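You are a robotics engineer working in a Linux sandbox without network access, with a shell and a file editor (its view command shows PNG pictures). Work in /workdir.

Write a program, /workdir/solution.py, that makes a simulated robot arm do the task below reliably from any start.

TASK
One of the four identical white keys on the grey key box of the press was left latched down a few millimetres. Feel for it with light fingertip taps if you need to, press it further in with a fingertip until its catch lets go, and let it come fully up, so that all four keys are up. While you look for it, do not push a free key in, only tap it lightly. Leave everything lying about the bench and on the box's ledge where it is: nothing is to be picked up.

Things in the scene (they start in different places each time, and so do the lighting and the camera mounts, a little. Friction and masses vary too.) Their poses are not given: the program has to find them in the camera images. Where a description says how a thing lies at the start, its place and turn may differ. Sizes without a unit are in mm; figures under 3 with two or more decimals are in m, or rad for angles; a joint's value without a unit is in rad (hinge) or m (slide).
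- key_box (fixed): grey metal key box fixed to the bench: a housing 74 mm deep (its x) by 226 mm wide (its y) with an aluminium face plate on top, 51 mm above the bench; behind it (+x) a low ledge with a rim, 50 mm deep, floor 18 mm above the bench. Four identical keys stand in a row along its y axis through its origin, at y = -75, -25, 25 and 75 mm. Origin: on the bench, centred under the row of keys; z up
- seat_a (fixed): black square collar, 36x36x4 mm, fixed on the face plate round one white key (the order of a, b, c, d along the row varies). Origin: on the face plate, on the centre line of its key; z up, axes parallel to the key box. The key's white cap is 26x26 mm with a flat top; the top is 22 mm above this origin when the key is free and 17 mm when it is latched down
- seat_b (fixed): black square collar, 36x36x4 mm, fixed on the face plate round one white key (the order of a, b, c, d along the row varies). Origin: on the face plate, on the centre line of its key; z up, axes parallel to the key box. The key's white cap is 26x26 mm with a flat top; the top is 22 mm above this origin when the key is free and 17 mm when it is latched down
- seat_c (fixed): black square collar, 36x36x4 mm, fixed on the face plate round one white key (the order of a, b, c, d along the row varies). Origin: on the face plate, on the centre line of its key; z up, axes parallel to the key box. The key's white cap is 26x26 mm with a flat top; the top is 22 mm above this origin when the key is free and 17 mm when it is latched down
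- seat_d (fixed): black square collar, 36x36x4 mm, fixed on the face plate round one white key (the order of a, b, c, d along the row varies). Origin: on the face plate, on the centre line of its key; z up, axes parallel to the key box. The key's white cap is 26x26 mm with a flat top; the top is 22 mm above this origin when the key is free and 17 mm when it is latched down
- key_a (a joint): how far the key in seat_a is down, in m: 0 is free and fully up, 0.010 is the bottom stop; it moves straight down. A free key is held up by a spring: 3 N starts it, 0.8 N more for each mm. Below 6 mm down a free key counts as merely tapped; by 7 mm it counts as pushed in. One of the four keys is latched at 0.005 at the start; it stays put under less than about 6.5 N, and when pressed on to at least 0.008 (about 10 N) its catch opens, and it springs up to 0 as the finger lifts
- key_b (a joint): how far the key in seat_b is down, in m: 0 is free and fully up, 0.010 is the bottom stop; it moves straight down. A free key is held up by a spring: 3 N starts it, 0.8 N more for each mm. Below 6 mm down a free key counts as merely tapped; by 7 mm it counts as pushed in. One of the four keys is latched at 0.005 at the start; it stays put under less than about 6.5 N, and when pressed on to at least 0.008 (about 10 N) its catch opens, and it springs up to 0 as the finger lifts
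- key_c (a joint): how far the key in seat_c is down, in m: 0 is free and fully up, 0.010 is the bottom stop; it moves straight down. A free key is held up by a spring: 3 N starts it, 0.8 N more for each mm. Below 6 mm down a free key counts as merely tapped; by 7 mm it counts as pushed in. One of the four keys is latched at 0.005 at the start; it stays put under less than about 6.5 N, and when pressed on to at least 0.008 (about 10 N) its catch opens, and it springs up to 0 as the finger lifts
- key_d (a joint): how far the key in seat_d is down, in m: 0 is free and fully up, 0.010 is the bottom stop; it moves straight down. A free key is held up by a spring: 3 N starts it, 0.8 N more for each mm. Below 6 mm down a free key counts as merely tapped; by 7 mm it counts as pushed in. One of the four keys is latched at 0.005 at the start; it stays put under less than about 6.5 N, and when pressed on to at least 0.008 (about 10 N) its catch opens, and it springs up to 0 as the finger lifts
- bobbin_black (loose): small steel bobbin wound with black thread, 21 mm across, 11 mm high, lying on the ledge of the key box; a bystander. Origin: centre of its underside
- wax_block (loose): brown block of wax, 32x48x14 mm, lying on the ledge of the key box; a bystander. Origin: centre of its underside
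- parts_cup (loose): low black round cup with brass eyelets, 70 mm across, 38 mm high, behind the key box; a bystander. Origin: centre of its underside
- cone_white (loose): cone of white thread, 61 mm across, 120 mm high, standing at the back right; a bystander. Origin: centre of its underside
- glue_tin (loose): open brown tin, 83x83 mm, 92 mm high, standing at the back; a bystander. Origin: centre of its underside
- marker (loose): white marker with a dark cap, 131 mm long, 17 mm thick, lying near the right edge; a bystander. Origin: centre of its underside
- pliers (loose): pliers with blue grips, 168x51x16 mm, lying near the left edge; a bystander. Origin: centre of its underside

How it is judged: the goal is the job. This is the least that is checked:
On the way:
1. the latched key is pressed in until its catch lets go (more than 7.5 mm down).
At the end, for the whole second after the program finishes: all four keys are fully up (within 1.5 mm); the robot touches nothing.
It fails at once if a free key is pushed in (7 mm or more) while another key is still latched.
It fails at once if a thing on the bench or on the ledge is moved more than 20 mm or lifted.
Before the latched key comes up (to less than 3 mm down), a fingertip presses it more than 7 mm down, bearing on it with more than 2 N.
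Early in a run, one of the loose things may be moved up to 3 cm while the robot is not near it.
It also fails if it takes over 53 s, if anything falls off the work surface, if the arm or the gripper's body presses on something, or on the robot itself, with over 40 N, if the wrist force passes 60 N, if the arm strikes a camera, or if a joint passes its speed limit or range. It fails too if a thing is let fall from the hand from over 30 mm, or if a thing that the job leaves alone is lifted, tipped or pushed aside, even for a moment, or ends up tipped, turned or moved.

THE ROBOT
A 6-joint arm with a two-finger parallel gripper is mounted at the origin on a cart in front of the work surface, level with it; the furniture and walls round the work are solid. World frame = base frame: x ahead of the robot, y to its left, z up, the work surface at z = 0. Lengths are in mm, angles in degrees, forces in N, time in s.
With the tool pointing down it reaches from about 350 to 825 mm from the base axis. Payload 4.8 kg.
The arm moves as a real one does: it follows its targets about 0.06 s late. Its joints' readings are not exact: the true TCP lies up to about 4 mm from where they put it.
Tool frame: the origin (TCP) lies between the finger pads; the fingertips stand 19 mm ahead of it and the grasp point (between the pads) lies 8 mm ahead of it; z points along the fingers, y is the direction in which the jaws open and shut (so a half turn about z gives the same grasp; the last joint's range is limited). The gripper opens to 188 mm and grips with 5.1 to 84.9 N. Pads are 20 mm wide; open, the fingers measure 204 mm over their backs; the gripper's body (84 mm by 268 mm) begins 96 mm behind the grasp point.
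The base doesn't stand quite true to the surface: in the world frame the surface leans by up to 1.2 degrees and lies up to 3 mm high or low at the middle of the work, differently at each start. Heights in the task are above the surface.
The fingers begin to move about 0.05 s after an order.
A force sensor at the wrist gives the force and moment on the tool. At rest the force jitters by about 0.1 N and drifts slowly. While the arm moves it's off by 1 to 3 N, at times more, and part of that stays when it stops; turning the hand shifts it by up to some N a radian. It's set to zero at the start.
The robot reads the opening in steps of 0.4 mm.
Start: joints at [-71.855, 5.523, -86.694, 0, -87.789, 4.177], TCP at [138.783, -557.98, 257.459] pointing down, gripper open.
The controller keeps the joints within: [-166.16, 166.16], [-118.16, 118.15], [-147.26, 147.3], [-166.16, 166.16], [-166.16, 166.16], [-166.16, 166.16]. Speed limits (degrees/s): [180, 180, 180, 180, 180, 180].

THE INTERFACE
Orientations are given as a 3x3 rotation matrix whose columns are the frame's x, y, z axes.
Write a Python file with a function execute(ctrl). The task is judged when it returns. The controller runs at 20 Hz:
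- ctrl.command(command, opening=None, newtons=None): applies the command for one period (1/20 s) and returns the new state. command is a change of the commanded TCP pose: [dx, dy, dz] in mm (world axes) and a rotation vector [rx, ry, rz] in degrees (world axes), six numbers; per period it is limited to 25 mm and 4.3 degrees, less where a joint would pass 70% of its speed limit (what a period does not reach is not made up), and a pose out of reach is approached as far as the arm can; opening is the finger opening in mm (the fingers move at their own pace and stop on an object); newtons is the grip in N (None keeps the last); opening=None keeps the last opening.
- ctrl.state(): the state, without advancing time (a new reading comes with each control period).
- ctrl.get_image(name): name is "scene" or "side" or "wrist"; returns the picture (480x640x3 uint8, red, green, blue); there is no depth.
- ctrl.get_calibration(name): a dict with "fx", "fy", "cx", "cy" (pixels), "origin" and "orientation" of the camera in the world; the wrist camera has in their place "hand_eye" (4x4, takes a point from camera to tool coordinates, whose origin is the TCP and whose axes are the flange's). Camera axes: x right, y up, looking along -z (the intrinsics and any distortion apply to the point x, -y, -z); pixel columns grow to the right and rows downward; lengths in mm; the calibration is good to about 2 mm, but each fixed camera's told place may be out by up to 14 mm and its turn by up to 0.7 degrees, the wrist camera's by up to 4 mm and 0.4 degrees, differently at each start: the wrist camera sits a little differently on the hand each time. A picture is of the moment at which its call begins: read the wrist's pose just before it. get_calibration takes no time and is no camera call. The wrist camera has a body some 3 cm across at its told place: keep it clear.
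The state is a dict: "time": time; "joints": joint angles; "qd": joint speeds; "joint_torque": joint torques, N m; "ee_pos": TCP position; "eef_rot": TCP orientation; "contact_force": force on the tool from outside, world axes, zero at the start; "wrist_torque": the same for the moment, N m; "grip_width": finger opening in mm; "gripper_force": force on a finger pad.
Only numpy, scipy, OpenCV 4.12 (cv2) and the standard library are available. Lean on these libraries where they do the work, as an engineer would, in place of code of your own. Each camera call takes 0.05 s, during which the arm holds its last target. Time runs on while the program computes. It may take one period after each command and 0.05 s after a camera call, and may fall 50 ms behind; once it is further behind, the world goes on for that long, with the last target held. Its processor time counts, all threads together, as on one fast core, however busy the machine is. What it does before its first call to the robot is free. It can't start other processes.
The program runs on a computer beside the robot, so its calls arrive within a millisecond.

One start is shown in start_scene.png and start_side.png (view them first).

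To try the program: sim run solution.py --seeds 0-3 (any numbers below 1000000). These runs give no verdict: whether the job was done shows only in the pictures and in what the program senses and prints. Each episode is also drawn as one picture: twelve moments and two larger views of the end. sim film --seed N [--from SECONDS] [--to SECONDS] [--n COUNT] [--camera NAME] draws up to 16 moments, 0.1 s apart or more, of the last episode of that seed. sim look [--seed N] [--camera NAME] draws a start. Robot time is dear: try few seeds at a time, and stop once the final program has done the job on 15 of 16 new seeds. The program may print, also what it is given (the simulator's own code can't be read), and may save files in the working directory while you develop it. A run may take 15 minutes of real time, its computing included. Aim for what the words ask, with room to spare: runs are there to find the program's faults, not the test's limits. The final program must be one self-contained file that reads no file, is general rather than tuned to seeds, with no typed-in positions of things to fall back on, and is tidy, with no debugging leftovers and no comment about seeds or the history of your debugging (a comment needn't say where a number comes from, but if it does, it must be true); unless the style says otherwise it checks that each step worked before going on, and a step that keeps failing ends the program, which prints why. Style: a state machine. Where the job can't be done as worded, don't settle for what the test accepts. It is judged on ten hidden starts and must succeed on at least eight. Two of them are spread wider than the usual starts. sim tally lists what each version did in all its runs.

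View /workdir/start_scene.png

View /workdir/start_side.png

```bash
cd /workdir; ls -la; sim --help; nproc
```

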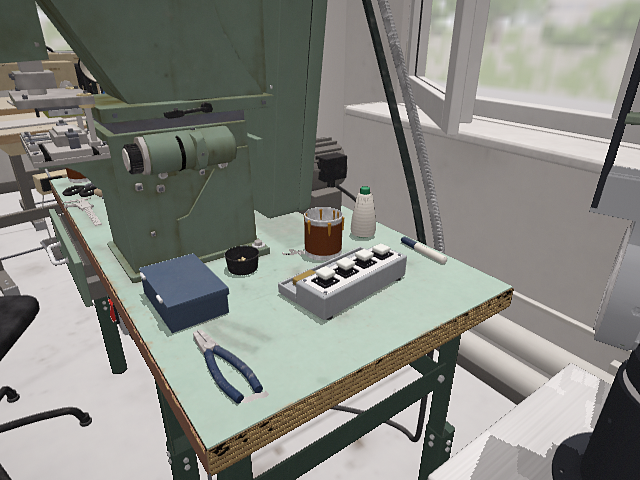

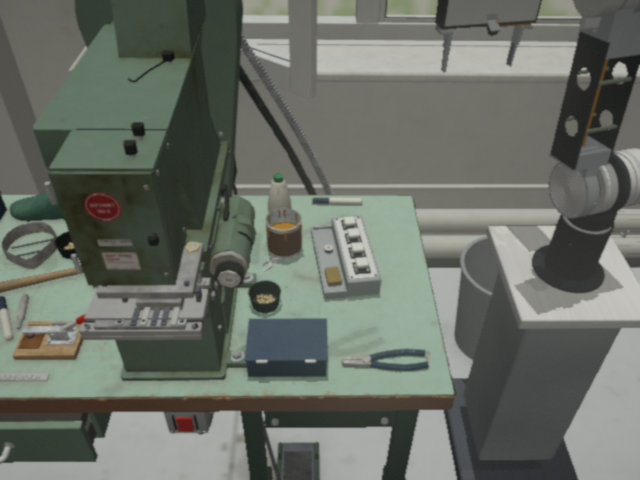

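```text
total 812
drwxr-xr-x  3 agent agent   4096 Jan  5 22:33 .
drwxr-xr-x 23 root  root    4096 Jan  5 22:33 ..
drwxr-xr-x  2 agent agent   4096 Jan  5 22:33 pics
-rw-r--r--  1 agent agent 465431 Jan  1  1970 start_scene.png
-rw-r--r--  1 agent agent 348169 Jan  1  1970 start_side.png
usage: sim [-h] {run,look,film,tally} ...

positional arguments:
  {run,look,film,tally}

options:
  -h, --help            show this help message and exit
4
```

```bash
cd /workdir; sim run --help; sim look --help; sim film --help
cat > p0.py <<'E'
import numpy as np, cv2
def execute(ctrl):
    np.set_printoptions(precision=4,suppress=True)
    print(ctrl.state())
    for n in ("scene","side","wrist"):
        print(n,ctrl.get_calibration(n))
    cv2.imwrite("w0.png",ctrl.get_image("wrist")[...,::-1])
E
sim run p0.py --seeds 0; ls pics
```

```text
usage: sim run [-h] [--seeds SEEDS] [--film] program

positional arguments:
  program

options:
  -h, --help     show this help message and exit
  --seeds SEEDS
  --film
usage: sim look [-h] [--seed SEED] [--camera CAMERA]

options:
  -h, --help       show this help message and exit
  --seed SEED
  --camera CAMERA
usage: sim film [-h] [--seed SEED] [--from START] [--to STOP] [--n N]
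                [--camera CAMERA]

options:
  -h, --help       show this help message and exit
  --seed SEED
  --from START
  --to STOP
  --n N
  --camera CAMERA
seed 0: ran (1.35 s)
  peaks (forces smoothed over 0.04 s; joint_speed as a share of its limit): {'wrist_N': 2.23, 'joint_speed': 0.01}
  printed:
    {'time': 0.0, 'joints': array([-71.8231,   5.7798, -87.0457,   0.257 , -87.8708,   4.1963]), 'qd': array([ 0.1553, -0.4322,  0.3283, -0.1008, -0.0619, -0.0075]), 'joint_torque': array([ -0.0538, -21.9354,  19.318 ,  -1.2692,  -0.4192,   0.0212]), 'ee_pos': array([ 139.7203, -554.7924,  251.3927]), 'eef_rot': array([[ 0.2414, -0.9704,  0.0005],
           [-0.9703, -0.2414,  0.0129],
           [-0.0124, -0.0036, -0.9999]]), 'contact_force': array([0., 0., 0.]), 'wrist_torque': array([-0.    , -0.0004,  0.0002]), 'gripper_force': 0.0, 'grip_width': 188.23199999999997}
    scene {'fx': 442.1425585811148, 'fy': 442.1425585811148, 'cx': 327.4802145632967, 'cy': 242.6942282962915, 'origin': array([-57.0901, 426.6814, 460.3014]), 'orientation': array([[-0.6125,  0.3567, -0.7054],
           [-0.7897, -0.3158,  0.526 ],
           [-0.0351,  0.8792,  0.4751]])}
    side {'fx': 587.6493261406591, 'fy': 587.6493261406591, 'cx': 326.9918935350601, 'cy': 250.61702069968018, 'origin': array([569.3965, 992.3166, 934.9931]), 'orientation': array([[-0.9997, -0.0184,  0.0165],
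           [ 0.0246, -0.6601,  0.7508],
           [-0.0029,  0.751 ,  0.6603]])}
    wrist {'fx': 351.0505773362062, 'fy': 351.0505773362062, 'cx': 323.2908298416127, 'cy': 238.10662216117507, 'hand_eye': array([[  -0.0001,    0.9701,    0.2429,   76.6823],
           [   1.    ,   -0.0002,    0.0013,   23.3426],
           [   0.0013,    0.2429,   -0.9701, -184.0386],
           [   0.    ,    0.    ,    0.    ,    1.    ]])}
1 run
```

```bash
cd /workdir; for s in 1 2 3 4 5 6; do sim look --seed $s; done; ls -R .
```

View /workdir/w0.png

```text
picture: /workdir/pics/look_1.png
picture: /workdir/pics/look_2.png
picture: /workdir/pics/look_3.png
picture: /workdir/pics/look_4.png
picture: /workdir/pics/look_5.png
picture: /workdir/pics/look_6.png
.:
p0.py
pics
start_scene.png
start_side.png
w0.png

./pics:
look_1.png
look_2.png
look_3.png
look_4.png
look_5.png
look_6.png
```

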